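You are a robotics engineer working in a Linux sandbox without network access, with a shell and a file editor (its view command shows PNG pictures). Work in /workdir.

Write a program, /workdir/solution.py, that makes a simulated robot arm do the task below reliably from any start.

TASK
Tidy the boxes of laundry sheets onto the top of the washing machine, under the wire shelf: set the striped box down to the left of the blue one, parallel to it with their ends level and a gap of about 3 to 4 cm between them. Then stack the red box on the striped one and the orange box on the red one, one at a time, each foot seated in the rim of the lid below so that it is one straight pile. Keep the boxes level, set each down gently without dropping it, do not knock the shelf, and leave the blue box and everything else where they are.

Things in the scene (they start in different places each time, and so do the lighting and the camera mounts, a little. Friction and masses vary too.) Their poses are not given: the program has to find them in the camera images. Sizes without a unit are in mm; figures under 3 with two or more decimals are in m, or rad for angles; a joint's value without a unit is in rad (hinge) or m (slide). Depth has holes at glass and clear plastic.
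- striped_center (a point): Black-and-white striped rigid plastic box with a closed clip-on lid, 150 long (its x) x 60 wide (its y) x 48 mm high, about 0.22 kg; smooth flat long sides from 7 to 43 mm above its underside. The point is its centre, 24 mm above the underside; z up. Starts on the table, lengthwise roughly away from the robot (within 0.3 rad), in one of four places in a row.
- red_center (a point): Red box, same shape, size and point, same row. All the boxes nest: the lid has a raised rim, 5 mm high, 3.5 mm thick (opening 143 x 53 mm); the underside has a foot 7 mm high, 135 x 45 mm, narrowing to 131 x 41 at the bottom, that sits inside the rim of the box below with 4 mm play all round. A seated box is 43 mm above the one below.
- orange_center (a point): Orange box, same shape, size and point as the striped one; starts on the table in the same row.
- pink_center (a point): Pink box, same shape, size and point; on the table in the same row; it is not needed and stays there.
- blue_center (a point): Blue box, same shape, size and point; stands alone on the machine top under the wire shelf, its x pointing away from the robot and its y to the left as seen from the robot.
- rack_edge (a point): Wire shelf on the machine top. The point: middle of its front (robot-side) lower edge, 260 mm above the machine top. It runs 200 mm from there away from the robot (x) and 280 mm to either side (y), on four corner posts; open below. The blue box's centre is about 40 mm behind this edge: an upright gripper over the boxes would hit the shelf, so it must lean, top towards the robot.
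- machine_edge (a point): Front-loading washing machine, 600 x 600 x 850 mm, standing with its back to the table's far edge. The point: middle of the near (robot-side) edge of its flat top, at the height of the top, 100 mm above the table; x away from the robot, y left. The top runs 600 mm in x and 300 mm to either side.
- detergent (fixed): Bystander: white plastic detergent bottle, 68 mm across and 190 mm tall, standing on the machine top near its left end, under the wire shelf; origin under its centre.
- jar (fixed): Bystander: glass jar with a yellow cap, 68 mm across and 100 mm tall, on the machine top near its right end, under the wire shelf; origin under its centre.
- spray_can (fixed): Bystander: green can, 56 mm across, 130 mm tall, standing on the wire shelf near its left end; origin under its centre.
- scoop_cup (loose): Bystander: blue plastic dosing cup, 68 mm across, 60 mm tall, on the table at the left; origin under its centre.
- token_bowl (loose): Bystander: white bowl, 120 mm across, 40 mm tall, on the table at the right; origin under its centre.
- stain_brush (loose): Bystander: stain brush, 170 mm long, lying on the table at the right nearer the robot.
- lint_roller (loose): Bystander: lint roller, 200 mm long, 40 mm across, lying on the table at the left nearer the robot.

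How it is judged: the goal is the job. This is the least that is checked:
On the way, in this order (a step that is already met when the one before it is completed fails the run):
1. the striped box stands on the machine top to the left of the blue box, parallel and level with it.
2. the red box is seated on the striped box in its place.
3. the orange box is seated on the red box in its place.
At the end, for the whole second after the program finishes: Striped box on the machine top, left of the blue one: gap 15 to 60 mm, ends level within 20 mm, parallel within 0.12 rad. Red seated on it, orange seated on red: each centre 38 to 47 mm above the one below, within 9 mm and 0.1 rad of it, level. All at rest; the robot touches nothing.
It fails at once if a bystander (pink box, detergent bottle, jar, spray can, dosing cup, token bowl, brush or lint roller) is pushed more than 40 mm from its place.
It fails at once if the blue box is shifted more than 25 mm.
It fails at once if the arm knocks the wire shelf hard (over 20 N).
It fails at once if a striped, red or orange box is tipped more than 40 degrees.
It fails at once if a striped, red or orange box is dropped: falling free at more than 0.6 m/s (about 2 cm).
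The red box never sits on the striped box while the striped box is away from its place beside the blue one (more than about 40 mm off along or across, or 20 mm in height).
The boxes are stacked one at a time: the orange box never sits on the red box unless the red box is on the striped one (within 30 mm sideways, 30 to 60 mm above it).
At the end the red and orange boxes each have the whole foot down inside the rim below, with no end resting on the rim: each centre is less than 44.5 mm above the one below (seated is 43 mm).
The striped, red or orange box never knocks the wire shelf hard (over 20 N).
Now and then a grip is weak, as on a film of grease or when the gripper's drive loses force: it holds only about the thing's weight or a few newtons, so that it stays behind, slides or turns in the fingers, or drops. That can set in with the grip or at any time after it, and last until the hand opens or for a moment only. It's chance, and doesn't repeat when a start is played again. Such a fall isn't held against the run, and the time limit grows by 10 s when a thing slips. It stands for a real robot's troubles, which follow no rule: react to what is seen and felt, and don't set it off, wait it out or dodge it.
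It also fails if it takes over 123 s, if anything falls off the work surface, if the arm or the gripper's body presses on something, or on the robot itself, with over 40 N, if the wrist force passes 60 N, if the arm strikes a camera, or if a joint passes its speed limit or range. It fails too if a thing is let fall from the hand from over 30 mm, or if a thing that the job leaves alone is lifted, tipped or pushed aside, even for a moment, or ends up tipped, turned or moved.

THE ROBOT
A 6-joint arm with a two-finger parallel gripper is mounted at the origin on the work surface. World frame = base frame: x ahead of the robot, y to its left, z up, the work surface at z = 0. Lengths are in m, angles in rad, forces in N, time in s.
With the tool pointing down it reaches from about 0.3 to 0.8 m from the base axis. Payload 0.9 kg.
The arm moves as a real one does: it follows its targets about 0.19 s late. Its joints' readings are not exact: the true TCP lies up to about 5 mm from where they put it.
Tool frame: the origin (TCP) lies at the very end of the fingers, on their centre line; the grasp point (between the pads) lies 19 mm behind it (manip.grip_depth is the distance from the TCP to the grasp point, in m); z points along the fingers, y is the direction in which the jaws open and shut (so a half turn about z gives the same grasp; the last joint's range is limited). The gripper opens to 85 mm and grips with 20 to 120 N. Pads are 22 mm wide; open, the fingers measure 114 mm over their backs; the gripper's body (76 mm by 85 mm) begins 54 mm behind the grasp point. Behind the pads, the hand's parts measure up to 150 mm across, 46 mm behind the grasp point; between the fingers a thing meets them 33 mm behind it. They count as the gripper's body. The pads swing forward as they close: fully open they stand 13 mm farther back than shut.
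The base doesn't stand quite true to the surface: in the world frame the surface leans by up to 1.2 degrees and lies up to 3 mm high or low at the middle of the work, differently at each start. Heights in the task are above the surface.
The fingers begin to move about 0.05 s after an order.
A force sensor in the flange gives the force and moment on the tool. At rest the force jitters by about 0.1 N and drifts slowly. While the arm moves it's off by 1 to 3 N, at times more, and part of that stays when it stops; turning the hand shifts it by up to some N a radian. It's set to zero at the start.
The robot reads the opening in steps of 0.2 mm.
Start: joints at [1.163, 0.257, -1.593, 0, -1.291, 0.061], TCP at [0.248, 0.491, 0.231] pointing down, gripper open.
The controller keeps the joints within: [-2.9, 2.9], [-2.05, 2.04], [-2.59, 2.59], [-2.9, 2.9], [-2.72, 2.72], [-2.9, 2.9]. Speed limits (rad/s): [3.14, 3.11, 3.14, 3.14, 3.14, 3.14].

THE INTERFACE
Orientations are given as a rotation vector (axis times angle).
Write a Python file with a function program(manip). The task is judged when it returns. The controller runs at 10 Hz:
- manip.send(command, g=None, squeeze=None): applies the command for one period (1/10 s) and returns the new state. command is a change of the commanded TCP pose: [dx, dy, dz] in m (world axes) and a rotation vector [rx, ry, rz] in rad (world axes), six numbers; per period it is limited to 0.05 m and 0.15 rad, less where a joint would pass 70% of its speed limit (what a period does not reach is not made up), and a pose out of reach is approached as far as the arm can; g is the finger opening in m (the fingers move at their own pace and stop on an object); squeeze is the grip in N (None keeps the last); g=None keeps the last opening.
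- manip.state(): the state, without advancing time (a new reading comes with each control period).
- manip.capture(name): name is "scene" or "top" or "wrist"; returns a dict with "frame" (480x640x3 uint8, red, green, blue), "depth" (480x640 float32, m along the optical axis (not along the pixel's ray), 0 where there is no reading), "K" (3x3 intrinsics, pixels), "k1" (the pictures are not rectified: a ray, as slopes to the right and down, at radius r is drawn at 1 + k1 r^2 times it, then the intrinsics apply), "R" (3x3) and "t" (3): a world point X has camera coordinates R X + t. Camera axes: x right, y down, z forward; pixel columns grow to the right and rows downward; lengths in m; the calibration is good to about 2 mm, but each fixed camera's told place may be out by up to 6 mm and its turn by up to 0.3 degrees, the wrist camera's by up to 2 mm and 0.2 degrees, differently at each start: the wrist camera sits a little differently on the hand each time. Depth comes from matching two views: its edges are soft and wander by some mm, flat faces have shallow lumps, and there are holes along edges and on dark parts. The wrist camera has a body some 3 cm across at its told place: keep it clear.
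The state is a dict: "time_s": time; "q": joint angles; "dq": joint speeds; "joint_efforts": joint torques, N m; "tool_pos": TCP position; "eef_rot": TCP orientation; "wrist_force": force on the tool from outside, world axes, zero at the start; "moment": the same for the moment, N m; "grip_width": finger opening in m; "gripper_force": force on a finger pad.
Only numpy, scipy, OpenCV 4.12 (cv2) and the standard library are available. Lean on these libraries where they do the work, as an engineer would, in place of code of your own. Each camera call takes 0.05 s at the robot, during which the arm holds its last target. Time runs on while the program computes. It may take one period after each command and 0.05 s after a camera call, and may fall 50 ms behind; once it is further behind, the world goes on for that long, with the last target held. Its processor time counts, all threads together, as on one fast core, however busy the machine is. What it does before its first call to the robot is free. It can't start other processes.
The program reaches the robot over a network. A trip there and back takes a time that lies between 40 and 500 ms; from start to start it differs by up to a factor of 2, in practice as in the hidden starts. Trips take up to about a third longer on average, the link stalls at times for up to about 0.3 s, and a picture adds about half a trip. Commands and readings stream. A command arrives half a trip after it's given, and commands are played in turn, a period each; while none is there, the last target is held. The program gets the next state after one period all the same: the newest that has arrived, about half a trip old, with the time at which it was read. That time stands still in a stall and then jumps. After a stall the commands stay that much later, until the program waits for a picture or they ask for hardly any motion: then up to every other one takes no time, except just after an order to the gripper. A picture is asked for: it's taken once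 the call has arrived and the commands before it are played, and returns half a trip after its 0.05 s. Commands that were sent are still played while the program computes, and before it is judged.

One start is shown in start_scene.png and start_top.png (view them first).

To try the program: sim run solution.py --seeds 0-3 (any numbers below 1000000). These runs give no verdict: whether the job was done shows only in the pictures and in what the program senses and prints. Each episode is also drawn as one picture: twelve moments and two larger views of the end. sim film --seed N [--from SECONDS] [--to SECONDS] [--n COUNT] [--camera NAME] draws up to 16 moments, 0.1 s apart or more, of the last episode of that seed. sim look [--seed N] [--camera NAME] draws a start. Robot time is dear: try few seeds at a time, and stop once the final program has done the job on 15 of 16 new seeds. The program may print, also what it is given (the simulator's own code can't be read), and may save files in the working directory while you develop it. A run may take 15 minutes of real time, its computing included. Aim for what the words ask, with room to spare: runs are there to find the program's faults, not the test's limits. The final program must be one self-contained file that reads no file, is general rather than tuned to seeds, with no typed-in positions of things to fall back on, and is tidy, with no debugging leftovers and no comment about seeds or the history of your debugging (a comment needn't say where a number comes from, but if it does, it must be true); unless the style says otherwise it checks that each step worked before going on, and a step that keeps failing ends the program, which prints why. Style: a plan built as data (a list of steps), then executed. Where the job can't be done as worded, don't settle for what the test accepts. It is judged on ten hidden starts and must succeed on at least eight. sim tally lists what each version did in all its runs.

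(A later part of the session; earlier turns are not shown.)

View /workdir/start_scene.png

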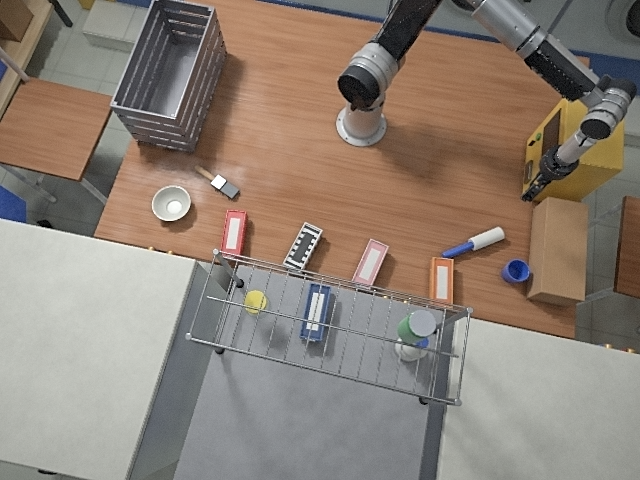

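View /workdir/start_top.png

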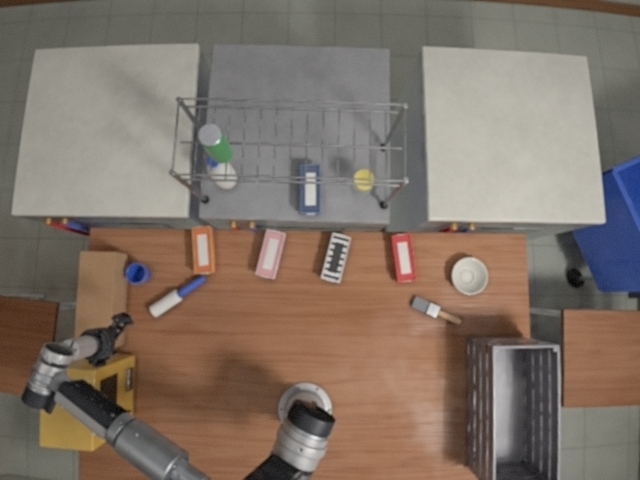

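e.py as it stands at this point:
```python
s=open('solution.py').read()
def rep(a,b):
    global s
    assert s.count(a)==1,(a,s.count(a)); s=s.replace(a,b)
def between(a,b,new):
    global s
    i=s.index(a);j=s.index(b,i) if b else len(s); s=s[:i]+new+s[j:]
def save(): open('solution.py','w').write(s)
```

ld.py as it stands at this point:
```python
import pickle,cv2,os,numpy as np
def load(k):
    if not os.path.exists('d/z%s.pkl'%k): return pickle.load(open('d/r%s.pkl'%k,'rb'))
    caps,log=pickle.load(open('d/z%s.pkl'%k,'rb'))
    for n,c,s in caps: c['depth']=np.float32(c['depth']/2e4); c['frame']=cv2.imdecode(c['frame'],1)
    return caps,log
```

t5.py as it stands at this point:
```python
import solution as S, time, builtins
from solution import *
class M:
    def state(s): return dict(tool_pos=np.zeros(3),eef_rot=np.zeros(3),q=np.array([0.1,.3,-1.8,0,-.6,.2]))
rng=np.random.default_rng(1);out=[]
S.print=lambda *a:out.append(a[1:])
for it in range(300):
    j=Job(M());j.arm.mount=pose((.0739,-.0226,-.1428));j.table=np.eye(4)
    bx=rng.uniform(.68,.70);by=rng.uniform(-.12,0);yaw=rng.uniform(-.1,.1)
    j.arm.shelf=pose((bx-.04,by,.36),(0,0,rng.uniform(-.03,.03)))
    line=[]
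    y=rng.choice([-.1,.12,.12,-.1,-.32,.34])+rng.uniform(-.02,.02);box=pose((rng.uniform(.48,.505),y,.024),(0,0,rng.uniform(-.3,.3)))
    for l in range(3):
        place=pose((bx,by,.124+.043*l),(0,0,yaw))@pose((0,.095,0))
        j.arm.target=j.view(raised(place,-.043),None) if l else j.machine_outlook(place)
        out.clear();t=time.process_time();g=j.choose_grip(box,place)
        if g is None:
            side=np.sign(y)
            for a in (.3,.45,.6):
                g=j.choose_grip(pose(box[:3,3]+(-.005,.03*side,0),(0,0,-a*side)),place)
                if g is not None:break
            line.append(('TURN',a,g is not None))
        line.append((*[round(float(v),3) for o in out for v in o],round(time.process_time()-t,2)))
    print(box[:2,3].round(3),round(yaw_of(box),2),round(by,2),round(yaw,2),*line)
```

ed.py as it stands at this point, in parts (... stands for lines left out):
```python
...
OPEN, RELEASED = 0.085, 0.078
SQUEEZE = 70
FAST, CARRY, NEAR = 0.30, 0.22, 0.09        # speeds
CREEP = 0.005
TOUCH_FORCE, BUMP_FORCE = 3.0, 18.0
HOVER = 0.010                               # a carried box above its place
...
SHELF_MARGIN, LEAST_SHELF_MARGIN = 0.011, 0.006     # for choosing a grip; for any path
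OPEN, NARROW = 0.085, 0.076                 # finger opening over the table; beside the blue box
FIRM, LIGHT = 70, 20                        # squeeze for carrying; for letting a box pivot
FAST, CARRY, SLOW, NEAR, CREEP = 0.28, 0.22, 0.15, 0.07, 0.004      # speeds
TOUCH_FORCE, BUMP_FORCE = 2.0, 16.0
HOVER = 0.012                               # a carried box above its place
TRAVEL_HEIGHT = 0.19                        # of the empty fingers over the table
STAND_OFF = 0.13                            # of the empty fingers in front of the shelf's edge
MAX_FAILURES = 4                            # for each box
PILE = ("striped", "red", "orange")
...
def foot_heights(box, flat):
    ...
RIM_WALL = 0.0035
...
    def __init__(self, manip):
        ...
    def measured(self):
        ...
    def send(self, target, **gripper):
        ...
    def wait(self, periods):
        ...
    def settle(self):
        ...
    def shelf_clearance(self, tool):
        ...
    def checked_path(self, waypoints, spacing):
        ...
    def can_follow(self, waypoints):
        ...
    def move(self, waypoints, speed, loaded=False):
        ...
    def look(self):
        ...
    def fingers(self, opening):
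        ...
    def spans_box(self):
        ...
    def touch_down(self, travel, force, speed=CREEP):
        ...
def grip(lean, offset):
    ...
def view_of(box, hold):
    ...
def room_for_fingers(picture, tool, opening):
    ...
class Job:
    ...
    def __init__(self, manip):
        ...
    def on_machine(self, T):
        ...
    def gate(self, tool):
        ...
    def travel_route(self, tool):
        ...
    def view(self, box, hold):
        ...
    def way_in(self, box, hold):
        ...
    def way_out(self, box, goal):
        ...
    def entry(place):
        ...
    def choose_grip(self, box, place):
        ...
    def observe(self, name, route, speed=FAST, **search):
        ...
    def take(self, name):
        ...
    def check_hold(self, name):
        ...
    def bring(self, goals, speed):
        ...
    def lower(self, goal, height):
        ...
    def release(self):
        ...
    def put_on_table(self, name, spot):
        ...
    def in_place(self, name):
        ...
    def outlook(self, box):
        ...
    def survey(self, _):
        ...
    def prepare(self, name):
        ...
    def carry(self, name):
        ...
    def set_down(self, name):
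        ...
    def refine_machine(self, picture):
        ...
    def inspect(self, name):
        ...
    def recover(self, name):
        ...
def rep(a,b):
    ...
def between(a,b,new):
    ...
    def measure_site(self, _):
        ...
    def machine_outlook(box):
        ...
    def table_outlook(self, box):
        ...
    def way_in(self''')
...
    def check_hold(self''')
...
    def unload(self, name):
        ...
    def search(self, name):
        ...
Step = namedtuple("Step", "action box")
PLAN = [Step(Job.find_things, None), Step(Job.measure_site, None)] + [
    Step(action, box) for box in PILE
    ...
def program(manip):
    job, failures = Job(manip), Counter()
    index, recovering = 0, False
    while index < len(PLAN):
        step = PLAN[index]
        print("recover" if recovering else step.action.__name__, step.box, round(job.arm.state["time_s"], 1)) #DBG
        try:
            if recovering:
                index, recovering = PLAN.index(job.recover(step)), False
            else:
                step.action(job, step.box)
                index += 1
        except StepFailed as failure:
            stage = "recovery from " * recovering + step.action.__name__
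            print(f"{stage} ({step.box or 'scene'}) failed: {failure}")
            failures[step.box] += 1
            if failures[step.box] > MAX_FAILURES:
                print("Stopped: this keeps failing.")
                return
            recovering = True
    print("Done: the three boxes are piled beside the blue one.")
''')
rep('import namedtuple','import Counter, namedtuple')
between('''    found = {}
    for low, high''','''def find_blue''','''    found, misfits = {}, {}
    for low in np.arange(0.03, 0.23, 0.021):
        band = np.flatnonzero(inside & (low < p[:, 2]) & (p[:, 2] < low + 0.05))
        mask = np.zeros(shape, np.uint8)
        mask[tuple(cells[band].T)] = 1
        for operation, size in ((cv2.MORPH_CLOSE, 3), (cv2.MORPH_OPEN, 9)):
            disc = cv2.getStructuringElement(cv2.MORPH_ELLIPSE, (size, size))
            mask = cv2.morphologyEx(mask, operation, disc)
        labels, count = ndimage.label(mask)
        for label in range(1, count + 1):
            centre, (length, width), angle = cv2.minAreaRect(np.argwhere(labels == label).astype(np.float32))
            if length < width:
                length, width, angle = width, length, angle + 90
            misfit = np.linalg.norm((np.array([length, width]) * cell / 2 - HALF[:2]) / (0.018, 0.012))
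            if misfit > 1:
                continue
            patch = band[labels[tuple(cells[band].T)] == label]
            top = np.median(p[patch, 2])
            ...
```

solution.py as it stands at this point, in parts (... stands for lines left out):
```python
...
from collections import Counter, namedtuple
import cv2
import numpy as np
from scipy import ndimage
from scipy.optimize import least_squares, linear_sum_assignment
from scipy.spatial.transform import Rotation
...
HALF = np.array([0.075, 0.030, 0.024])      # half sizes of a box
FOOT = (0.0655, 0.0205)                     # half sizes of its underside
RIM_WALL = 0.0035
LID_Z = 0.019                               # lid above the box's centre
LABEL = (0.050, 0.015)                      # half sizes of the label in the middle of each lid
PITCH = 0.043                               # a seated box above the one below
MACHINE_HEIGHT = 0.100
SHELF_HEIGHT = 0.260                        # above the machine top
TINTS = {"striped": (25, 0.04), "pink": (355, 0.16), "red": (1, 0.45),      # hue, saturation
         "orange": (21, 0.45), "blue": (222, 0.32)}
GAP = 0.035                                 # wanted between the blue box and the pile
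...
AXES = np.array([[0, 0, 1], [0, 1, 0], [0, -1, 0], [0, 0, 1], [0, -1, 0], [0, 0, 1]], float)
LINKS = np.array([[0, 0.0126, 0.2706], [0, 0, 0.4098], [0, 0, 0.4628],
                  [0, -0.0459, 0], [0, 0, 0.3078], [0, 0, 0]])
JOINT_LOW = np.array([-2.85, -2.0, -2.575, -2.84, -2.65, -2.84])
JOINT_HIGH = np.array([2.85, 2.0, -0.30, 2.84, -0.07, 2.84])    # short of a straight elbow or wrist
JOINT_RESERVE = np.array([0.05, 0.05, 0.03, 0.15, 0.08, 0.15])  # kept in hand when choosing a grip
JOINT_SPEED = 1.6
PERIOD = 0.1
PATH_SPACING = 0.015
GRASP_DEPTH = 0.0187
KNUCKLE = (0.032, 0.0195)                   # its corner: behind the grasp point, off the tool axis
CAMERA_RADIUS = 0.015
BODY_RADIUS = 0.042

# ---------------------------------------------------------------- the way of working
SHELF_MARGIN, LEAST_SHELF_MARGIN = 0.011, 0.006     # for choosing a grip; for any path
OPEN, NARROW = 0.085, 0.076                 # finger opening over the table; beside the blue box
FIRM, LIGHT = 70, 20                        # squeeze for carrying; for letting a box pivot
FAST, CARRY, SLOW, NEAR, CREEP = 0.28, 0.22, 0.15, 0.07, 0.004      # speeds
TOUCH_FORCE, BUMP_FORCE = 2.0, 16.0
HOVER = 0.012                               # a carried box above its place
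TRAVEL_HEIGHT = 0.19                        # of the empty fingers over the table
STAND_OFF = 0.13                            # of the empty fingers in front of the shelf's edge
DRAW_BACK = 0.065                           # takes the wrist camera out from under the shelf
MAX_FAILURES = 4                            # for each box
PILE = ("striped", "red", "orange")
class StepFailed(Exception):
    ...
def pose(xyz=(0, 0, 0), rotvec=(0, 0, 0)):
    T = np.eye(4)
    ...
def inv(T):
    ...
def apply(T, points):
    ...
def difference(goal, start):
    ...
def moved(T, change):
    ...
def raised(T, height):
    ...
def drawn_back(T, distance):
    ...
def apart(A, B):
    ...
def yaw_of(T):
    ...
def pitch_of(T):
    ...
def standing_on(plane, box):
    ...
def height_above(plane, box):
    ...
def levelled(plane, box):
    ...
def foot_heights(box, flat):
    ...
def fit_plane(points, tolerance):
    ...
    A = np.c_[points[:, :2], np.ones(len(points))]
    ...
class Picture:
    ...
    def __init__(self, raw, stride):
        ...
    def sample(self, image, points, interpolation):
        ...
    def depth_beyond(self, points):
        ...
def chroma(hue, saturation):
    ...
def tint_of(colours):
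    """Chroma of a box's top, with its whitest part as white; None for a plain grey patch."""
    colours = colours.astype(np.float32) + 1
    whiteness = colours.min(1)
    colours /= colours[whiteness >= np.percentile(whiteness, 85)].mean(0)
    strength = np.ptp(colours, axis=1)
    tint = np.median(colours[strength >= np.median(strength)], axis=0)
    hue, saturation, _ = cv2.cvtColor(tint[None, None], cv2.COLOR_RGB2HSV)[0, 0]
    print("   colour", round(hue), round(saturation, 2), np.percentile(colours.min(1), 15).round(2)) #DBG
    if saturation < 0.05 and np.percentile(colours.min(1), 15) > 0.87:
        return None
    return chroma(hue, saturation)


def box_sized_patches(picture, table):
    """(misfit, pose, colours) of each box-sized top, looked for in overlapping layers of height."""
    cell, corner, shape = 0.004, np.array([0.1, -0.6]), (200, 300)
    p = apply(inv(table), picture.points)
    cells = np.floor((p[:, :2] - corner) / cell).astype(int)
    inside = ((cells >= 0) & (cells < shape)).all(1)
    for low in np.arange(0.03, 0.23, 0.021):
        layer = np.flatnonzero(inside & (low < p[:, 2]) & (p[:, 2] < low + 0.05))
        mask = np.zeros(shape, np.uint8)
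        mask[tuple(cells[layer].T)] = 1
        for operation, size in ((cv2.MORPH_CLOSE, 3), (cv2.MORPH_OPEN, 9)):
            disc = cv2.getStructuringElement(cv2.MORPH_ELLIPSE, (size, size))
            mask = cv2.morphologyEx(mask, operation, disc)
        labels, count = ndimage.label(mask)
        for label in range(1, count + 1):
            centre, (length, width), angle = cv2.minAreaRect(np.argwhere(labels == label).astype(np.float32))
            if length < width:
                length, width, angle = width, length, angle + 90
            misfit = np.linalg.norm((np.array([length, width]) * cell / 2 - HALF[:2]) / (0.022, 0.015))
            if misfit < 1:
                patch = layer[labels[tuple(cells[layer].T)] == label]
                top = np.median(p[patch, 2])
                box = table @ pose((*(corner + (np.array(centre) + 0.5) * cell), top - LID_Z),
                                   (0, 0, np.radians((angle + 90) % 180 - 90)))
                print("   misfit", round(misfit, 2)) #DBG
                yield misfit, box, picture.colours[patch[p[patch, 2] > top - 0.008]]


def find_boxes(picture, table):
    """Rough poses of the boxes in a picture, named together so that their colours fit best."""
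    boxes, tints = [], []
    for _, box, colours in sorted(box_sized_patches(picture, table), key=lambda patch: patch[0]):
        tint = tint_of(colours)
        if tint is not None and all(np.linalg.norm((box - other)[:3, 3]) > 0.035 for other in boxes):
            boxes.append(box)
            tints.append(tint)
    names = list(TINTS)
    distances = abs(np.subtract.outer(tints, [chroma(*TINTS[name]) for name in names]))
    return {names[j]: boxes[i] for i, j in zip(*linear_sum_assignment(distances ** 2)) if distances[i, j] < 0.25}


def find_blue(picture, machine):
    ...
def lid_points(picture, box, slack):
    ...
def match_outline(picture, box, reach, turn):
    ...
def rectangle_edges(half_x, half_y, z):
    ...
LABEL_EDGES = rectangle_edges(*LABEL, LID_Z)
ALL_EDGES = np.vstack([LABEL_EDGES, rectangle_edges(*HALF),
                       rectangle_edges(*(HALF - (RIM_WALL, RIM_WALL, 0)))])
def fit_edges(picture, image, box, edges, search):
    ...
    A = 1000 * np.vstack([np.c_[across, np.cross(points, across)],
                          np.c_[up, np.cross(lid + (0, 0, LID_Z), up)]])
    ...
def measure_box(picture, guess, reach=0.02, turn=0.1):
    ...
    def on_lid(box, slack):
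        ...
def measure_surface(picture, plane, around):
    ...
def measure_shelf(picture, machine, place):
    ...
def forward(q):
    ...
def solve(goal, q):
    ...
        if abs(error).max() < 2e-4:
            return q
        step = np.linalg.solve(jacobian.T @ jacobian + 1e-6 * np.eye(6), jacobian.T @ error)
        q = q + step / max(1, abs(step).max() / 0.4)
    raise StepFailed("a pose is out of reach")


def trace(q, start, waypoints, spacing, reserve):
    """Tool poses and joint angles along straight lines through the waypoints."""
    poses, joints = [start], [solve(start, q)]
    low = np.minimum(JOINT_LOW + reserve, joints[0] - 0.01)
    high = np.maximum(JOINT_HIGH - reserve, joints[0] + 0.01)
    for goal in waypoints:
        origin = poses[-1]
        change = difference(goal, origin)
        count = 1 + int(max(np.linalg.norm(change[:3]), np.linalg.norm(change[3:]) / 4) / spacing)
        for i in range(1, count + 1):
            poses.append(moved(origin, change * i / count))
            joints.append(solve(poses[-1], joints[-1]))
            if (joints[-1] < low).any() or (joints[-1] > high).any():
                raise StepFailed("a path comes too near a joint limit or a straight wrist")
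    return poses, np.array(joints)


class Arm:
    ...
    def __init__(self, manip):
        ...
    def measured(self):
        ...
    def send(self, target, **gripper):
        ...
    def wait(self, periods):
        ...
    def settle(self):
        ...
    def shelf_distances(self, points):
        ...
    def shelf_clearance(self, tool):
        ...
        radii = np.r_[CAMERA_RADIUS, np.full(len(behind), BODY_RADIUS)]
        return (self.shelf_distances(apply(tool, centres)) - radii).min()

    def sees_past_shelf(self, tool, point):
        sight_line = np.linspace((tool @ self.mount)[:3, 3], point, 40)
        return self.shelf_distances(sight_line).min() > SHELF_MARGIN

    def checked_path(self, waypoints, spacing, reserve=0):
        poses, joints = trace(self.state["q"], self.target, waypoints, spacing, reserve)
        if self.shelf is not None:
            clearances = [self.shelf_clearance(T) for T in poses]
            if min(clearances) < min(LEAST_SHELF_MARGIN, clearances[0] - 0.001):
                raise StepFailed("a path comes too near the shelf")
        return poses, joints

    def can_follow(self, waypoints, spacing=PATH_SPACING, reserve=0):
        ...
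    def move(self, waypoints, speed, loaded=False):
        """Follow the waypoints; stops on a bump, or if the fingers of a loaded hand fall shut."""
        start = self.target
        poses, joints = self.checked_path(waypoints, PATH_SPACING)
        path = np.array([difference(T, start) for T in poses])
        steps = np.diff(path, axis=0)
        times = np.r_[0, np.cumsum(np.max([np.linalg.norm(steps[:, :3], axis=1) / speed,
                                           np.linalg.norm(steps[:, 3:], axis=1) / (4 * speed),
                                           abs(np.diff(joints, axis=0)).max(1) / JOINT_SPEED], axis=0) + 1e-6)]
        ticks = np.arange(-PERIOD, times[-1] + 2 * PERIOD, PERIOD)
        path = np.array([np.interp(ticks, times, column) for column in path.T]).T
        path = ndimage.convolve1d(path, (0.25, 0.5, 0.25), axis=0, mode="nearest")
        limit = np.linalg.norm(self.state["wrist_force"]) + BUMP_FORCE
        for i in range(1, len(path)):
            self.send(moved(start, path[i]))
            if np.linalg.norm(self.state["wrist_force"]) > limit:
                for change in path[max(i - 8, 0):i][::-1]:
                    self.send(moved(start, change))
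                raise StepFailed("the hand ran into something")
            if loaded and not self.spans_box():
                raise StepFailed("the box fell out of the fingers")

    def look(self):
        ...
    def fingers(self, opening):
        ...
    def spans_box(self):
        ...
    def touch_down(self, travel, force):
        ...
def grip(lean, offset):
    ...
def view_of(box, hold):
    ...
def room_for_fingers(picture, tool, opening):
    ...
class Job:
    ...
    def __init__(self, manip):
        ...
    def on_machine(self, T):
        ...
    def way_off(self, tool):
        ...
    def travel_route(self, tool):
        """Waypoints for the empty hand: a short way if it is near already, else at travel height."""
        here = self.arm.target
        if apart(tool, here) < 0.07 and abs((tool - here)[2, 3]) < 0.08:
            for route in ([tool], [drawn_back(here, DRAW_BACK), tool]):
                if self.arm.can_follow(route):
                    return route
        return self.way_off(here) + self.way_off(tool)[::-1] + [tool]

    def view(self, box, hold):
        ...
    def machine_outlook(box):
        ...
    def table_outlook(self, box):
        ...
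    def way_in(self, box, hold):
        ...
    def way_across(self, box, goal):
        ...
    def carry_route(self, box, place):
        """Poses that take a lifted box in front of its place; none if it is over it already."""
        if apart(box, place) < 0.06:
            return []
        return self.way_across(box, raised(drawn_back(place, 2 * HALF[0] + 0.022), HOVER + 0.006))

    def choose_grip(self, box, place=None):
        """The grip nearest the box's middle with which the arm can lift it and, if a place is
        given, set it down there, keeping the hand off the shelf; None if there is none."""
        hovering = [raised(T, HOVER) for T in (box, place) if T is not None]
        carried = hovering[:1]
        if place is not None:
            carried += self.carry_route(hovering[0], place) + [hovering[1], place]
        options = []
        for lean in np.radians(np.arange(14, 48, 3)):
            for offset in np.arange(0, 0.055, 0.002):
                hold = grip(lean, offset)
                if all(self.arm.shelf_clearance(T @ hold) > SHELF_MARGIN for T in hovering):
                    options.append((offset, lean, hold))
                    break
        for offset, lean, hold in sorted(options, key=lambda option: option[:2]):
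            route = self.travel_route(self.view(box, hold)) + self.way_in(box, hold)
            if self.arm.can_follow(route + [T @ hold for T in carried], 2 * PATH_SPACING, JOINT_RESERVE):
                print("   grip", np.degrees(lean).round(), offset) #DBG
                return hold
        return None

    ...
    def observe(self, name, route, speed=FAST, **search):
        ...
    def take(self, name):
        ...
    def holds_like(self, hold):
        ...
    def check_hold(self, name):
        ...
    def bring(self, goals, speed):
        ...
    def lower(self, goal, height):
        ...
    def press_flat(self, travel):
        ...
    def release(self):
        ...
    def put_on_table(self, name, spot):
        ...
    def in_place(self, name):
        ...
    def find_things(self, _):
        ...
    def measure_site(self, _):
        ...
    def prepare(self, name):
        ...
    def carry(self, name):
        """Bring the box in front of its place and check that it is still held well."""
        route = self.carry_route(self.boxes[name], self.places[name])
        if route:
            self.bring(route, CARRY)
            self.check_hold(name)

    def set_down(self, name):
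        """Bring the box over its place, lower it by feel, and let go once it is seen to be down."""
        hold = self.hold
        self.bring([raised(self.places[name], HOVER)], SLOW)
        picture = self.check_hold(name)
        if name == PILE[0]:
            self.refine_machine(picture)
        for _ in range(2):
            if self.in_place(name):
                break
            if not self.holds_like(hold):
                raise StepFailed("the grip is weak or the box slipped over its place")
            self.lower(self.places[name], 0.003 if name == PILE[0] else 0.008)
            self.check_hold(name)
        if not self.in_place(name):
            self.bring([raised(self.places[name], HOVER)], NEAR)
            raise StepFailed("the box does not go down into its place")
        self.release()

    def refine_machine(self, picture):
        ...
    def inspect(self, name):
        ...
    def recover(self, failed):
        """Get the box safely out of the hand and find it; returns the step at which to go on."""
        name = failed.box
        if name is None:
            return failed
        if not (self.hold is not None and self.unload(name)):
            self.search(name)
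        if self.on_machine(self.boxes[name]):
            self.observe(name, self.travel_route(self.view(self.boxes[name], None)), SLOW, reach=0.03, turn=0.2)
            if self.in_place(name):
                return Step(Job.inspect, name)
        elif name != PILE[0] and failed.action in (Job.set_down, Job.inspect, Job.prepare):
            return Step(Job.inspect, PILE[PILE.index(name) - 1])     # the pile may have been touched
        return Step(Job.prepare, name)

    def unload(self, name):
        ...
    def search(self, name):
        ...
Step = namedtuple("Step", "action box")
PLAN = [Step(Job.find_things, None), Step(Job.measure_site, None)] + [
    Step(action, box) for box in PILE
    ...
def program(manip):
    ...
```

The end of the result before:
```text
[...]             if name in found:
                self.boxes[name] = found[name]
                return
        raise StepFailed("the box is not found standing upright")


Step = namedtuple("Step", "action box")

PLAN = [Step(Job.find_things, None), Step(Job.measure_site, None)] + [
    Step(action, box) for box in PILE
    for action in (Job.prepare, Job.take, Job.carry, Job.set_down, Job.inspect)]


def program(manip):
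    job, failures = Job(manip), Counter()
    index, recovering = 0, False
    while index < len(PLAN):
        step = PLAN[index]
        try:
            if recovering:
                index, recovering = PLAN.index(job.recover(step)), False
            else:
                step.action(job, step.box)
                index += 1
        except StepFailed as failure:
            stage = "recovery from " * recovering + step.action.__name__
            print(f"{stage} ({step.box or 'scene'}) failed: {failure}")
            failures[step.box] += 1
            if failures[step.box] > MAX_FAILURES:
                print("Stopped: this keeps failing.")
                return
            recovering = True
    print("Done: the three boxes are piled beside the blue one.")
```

```bash
cd /workdir; python3 - <<'E'
import e
from e import rep,between,save
rep("(Job.set_down, Job.inspect, Job.prepare)","(Job.set_down, Job.inspect)")
rep('''        if route:
            self.bring(route, CARRY)
            self.check_hold(name)
''','''        if route:
            hold = self.hold
            self.bring(route, CARRY)
            self.check_hold(name)
            if not self.holds_like(hold):
                self.bring(route[-1:], NEAR)        # make up for the slip before going over the pile
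''')
rep('''    if saturation < 0.05 and np.percentile(colours.min(1), 15) > 0.87:
        return None
''','')
rep("with its whitest part as white; None for a plain grey patch.","with its whitest part taken as white.")
between('''            if misfit < 1:''','def find_boxes','''            patch = layer[labels[tuple(cells[layer].T)] == label]
            if misfit > 1:
                continue
            top = np.median(p[patch, 2])
            if abs(top - MACHINE_HEIGHT) > 0.012:       # else it is a strip of a machine's top
                box = table @ pose((*(corner + (np.array(centre) + 0.5) * cell), top - LID_Z),
                                   (0, 0, np.radians((angle + 90) % 180 - 90)))
                yield misfit, box, picture.colours[patch[p[patch, 2] > top - 0.008]]


''')
rep('''            patch = layer[labels[tuple(cells[layer].T)] == label]
            if misfit > 1:
                continue
''','''            if misfit > 1:
                continue
            patch = layer[labels[tuple(cells[layer].T)] == label]
''')
rep('''        tint = tint_of(colours)
        if tint is not None and all(''','''        if all(''')
rep("tints.append(tint)","tints.append(tint_of(colours))")
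save()
E
cat > t9.py <<'E'
import glob,solution as S;from solution import *;from ld import *
S.print=lambda *a:None
for f in sorted(glob.glob('d/z*.pkl')):
    caps,log=load(f[3:-4]);top=Picture(caps[1][1],1)
    table=fit_plane(top.points[abs(top.points[:, 2]) < 0.025], 0.004);m=raised(table,.1)
    P=[(round(a,2),b[:3,3].round(2).tolist()) for a,b,c in box_sized_patches(top,table) if b[2,3]>.05]
    B=find_boxes(top,table)
    pic=Picture(caps[2][1],2);bl=measure_box(pic,find_blue(top,m),reach=.03,turn=.25);m=measure_surface(pic,raised(m,height_above(m,bl)),bl)
    a=Arm.__new__(Arm);a.shelf=measure_shelf(pic,m,bl@pose((0,.095,0)));s=caps[0][2];a.mount=inv(pose(s['tool_pos'],s['eef_rot']))@Picture(caps[0][1],8).camera
    T=[pose(s['tool_pos'],s['eef_rot']) for c,k,s in log];t=[s['time_s'] for c,k,s in log]
    cam=a.shelf_distances(np.array([(x@a.mount)[:3,3] for x in T]))-.015;al=np.array([a.shelf_clearance(x) for x in T])
    print(f[2:-4],{k[:3]:round(float(v[1,3]),2) for k,v in B.items()},P,'cam %.1f at %.1f all %.1f at %.1f'%(cam.min()*1e3,t[cam.argmin()],al.min()*1e3,t[al.argmin()]),((inv(a.shelf)@bl)[0,3]*1e3).round(1))
E
python3 t9.py
```

```text
z23883 {'str': -0.09, 'pin': 0.31, 'ora': 0.09, 'red': -0.35} [] cam 7.5 at 33.4 all 7.5 at 33.4 39.2
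z23893 {'red': -0.1, 'ora': 0.12, 'pin': 0.32, 'str': -0.35} [] cam 10.5 at 35.4 all 10.5 at 35.4 38.6
z37749 {'ora': 0.32, 'str': 0.12, 'pin': -0.11, 'red': -0.35} [] cam 7.1 at 34.5 all 7.1 at 34.5 45.5
z47058 {'str': 0.36, 'red': -0.1, 'pin': 0.09, 'ora': -0.34} [] cam 1.6 at 68.2 all 1.6 at 68.2 44.7
z47470 {'str': -0.12, 'pin': 0.1, 'red': -0.32, 'ora': 0.31} [] cam 6.9 at 36.0 all 6.9 at 36.0 34.9
z47886 {'str': 0.13, 'red': -0.32, 'ora': -0.1, 'pin': 0.3} [] cam 6.4 at 36.2 all 6.4 at 36.2 43.0
z49641 {'red': -0.13, 'str': 0.14, 'pin': 0.35, 'ora': -0.31} [] cam 8.5 at 32.3 all 8.5 at 32.3 38.2
z54513 {'str': 0.1, 'red': -0.09, 'pin': -0.35, 'ora': 0.33} [] cam 10.9 at 30.2 all 10.9 at 30.2 41.5
z56347 {'ora': -0.32, 'pin': 0.36, 'red': 0.08, 'str': -0.09} [] cam 5.9 at 58.7 all 5.9 at 58.7 36.8
z56992 {'pin': -0.11, 'red': 0.1, 'str': -0.33, 'ora': 0.34} [] cam 106.2 at 17.7 all 106.2 at 17.7 35.9
z63027 {'red': 0.36, 'ora': -0.09, 'pin': 0.08, 'str': -0.3} [] cam 6.3 at 33.3 all 6.3 at 33.3 33.8
```

```bash
cd /workdir; python3 - <<'E'
import e
from e import rep,between,save
rep("SHELF_MARGIN, LEAST_SHELF_MARGIN = 0.011, 0.006     # for choosing a grip; for any path","SHELF_MARGIN = 0.015                        # when a grip or a view is chosen\nLEAST_SHELF_MARGIN = 0.009                  # on any path")
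rep("HOVER + 0.006))","HOVER + 0.004))")
between("    def checked_path(","    def move(",'''    def checked_path(self, waypoints, with_reserve=False):
        """Poses and joint angles of a path that stays within reach and clear of the shelf."""
        poses, joints = trace(self.state["q"], self.target, waypoints, JOINT_RESERVE * with_reserve)
        if self.shelf is not None:
            clearances = [self.shelf_clearance(T) for T in poses]
            if min(clearances) < min(LEAST_SHELF_MARGIN + 0.003 * with_reserve, clearances[0] - 0.001):
                raise StepFailed("a path comes too near the shelf")
        return poses, joints

    def can_follow(self, waypoints, with_reserve=False):
        try:
            self.checked_path(waypoints, with_reserve)
        except StepFailed:
            return False
        return True

''')
rep("self.checked_path(waypoints, PATH_SPACING)","self.checked_path(waypoints)")
rep("waypoints, spacing, reserve):\n    \"\"\"Tool","waypoints, reserve):\n    \"\"\"Tool")
rep("/ 4) / spacing)","/ 4) / PATH_SPACING)")
rep(", 2 * PATH_SPACING, JOINT_RESERVE)",", with_reserve=True)")
rep("if self.arm.can_follow(route):\n                    return route","if self.arm.can_follow(route, with_reserve=True):\n                    return route")
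rep("np.arange(0, 0.055, 0.002)","np.arange(0, 0.057, 0.002)")
save()
E
python3 t5.py > o.txt; grep -c TURN o.txt; grep False o.txt; grep -E '\(0\.[0-9]+,\)' o.txt | head; head -30 o.txt
```

```text
117
[0.501 0.117] -0.05 -0.01 -0.07 (29.0, 0.0, 0.03) (26.0, 0.028, 0.04) ('TURN', 0.3, True) (47.0, 0.042, 0.08)
[0.5   0.113] -0.12 -0.12 0.05 (26.0, 0.0, 0.03) (26.0, 0.014, 0.04) (35.0, 0.054, 0.1)
[ 0.487 -0.09 ] -0.01 -0.1 -0.02 (26.0, 0.0, 0.03) (26.0, 0.02, 0.04) (47.0, 0.03, 0.05)
[0.484 0.111] 0.28 -0.0 0.04 (26.0, 0.0, 0.03) (23.0, 0.024, 0.07) ('TURN', 0.3, True) (47.0, 0.026, 0.11)
[0.481 0.137] 0.02 -0.11 0.02 (26.0, 0.0, 0.03) (26.0, 0.018, 0.05) ('TURN', 0.3, True) (47.0, 0.03, 0.12)
[ 0.487 -0.096] 0.2 -0.11 0.03 (26.0, 0.0, 0.03) (26.0, 0.018, 0.04) (47.0, 0.03, 0.05)
[ 0.5   -0.093] -0.19 -0.06 0.05 (26.0, 0.0, 0.03) (23.0, 0.022, 0.07) ('TURN', 0.3, True) (47.0, 0.022, 0.11)
[ 0.502 -0.306] -0.02 -0.1 -0.08 (29.0, 0.0, 0.04) (26.0, 0.03, 0.06) (47.0, 0.044, 0.06)
[0.485 0.111] 0.08 -0.12 0.03 (26.0, 0.0, 0.03) (23.0, 0.026, 0.07) ('TURN', 0.3, True) (47.0, 0.028, 0.11)
[0.491 0.356] 0.05 -0.0 -0.07 (29.0, 0.0, 0.03) (26.0, 0.026, 0.05) (47.0, 0.038, 0.06)
[0.486 0.126] 0.16 -0.04 0.08 (23.0, 0.004, 0.1) (23.0, 0.022, 0.07) ('TURN', 0.3, True) (47.0, 0.024, 0.11)
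[0.489 0.327] -0.11 -0.02 -0.09 (29.0, 0.0, 0.04) (26.0, 0.03, 0.05) (47.0, 0.044, 0.06)
[ 0.483 -0.103] 0.08 -0.1 -0.02 (26.0, 0.0, 0.03) (26.0, 0.018, 0.04) (47.0, 0.03, 0.05)
[0.496 0.135] 0.19 -0.03 0.03 (26.0, 0.0, 0.03) (23.0, 0.024, 0.06) ('TURN', 0.3, True) (47.0, 0.026, 0.11)
[ 0.482 -0.11 ] -0.15 -0.05 -0.06 (26.0, 0.008, 0.11) (23.0, 0.038, 0.07) ('TURN', 0.3, True) (47.0, 0.042, 0.11)
[0.497 0.117] -0.03 -0.04 -0.07 (29.0, 0.0, 0.03) (26.0, 0.026, 0.04) ('TURN', 0.3, True) (47.0, 0.038, 0.09)
[0.483 0.115] -0.18 -0.02 0.05 (26.0, 0.0, 0.03) (26.0, 0.014, 0.04) ('TURN', 0.3, True) (47.0, 0.024, 0.11)
[0.499 0.139] 0.17 -0.08 -0.04 (26.0, 0.002, 0.1) (23.0, 0.032, 0.06) ('TURN', 0.3, True) (47.0, 0.036, 0.09)
[0.492 0.103] -0.17 -0.05 0.08 (26.0, 0.0, 0.03) (26.0, 0.012, 0.04) (35.0, 0.052, 0.09)
[ 0.493 -0.089] -0.21 -0.06 0.06 (23.0, 0.004, 0.11) (23.0, 0.022, 0.07) ('TURN', 0.3, True) (47.0, 0.022, 0.11)
[ 0.485 -0.311] -0.06 -0.07 -0.04 (29.0, 0.0, 0.04) (26.0, 0.026, 0.06) (47.0, 0.038, 0.06)
[ 0.497 -0.095] 0.01 -0.02 -0.02 (29.0, 0.0, 0.03) (26.0, 0.024, 0.05) (47.0, 0.036, 0.05)
[ 0.489 -0.09 ] 0.08 -0.07 0.09 (23.0, 0.0, 0.03) (26.0, 0.01, 0.06) (47.0, 0.018, 0.04)
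[0.504 0.34 ] -0.13 -0.07 0.0 (26.0, 0.0, 0.04) (26.0, 0.016, 0.05) (47.0, 0.028, 0.06)
[0.505 0.112] -0.14 -0.07 -0.06 (29.0, 0.0, 0.03) (26.0, 0.028, 0.04) ('TURN', 0.3, True) (47.0, 0.04, 0.09)
[ 0.499 -0.105] -0.28 -0.05 0.06 (26.0, 0.0, 0.03) (23.0, 0.024, 0.07) ('TURN', 0.3, True) (47.0, 0.024, 0.11)
[0.49  0.122] 0.17 -0.08 -0.0 (23.0, 0.008, 0.1) (23.0, 0.026, 0.06) ('TURN', 0.3, True) (47.0, 0.028, 0.1)
[0.5   0.112] -0.15 -0.02 0.05 (26.0, 0.0, 0.03) (26.0, 0.016, 0.04) (38.0, 0.048, 0.07)
[ 0.481 -0.096] -0.19 -0.0 0.01 (23.0, 0.01, 0.12) (23.0, 0.028, 0.07) ('TURN', 0.3, True) (47.0, 0.032, 0.11)
[ 0.493 -0.114] -0.21 -0.05 -0.07 (23.0, 0.02, 0.12) (23.0, 0.038, 0.07) ('TURN', 0.3, True) (47.0, 0.042, 0.1)
```

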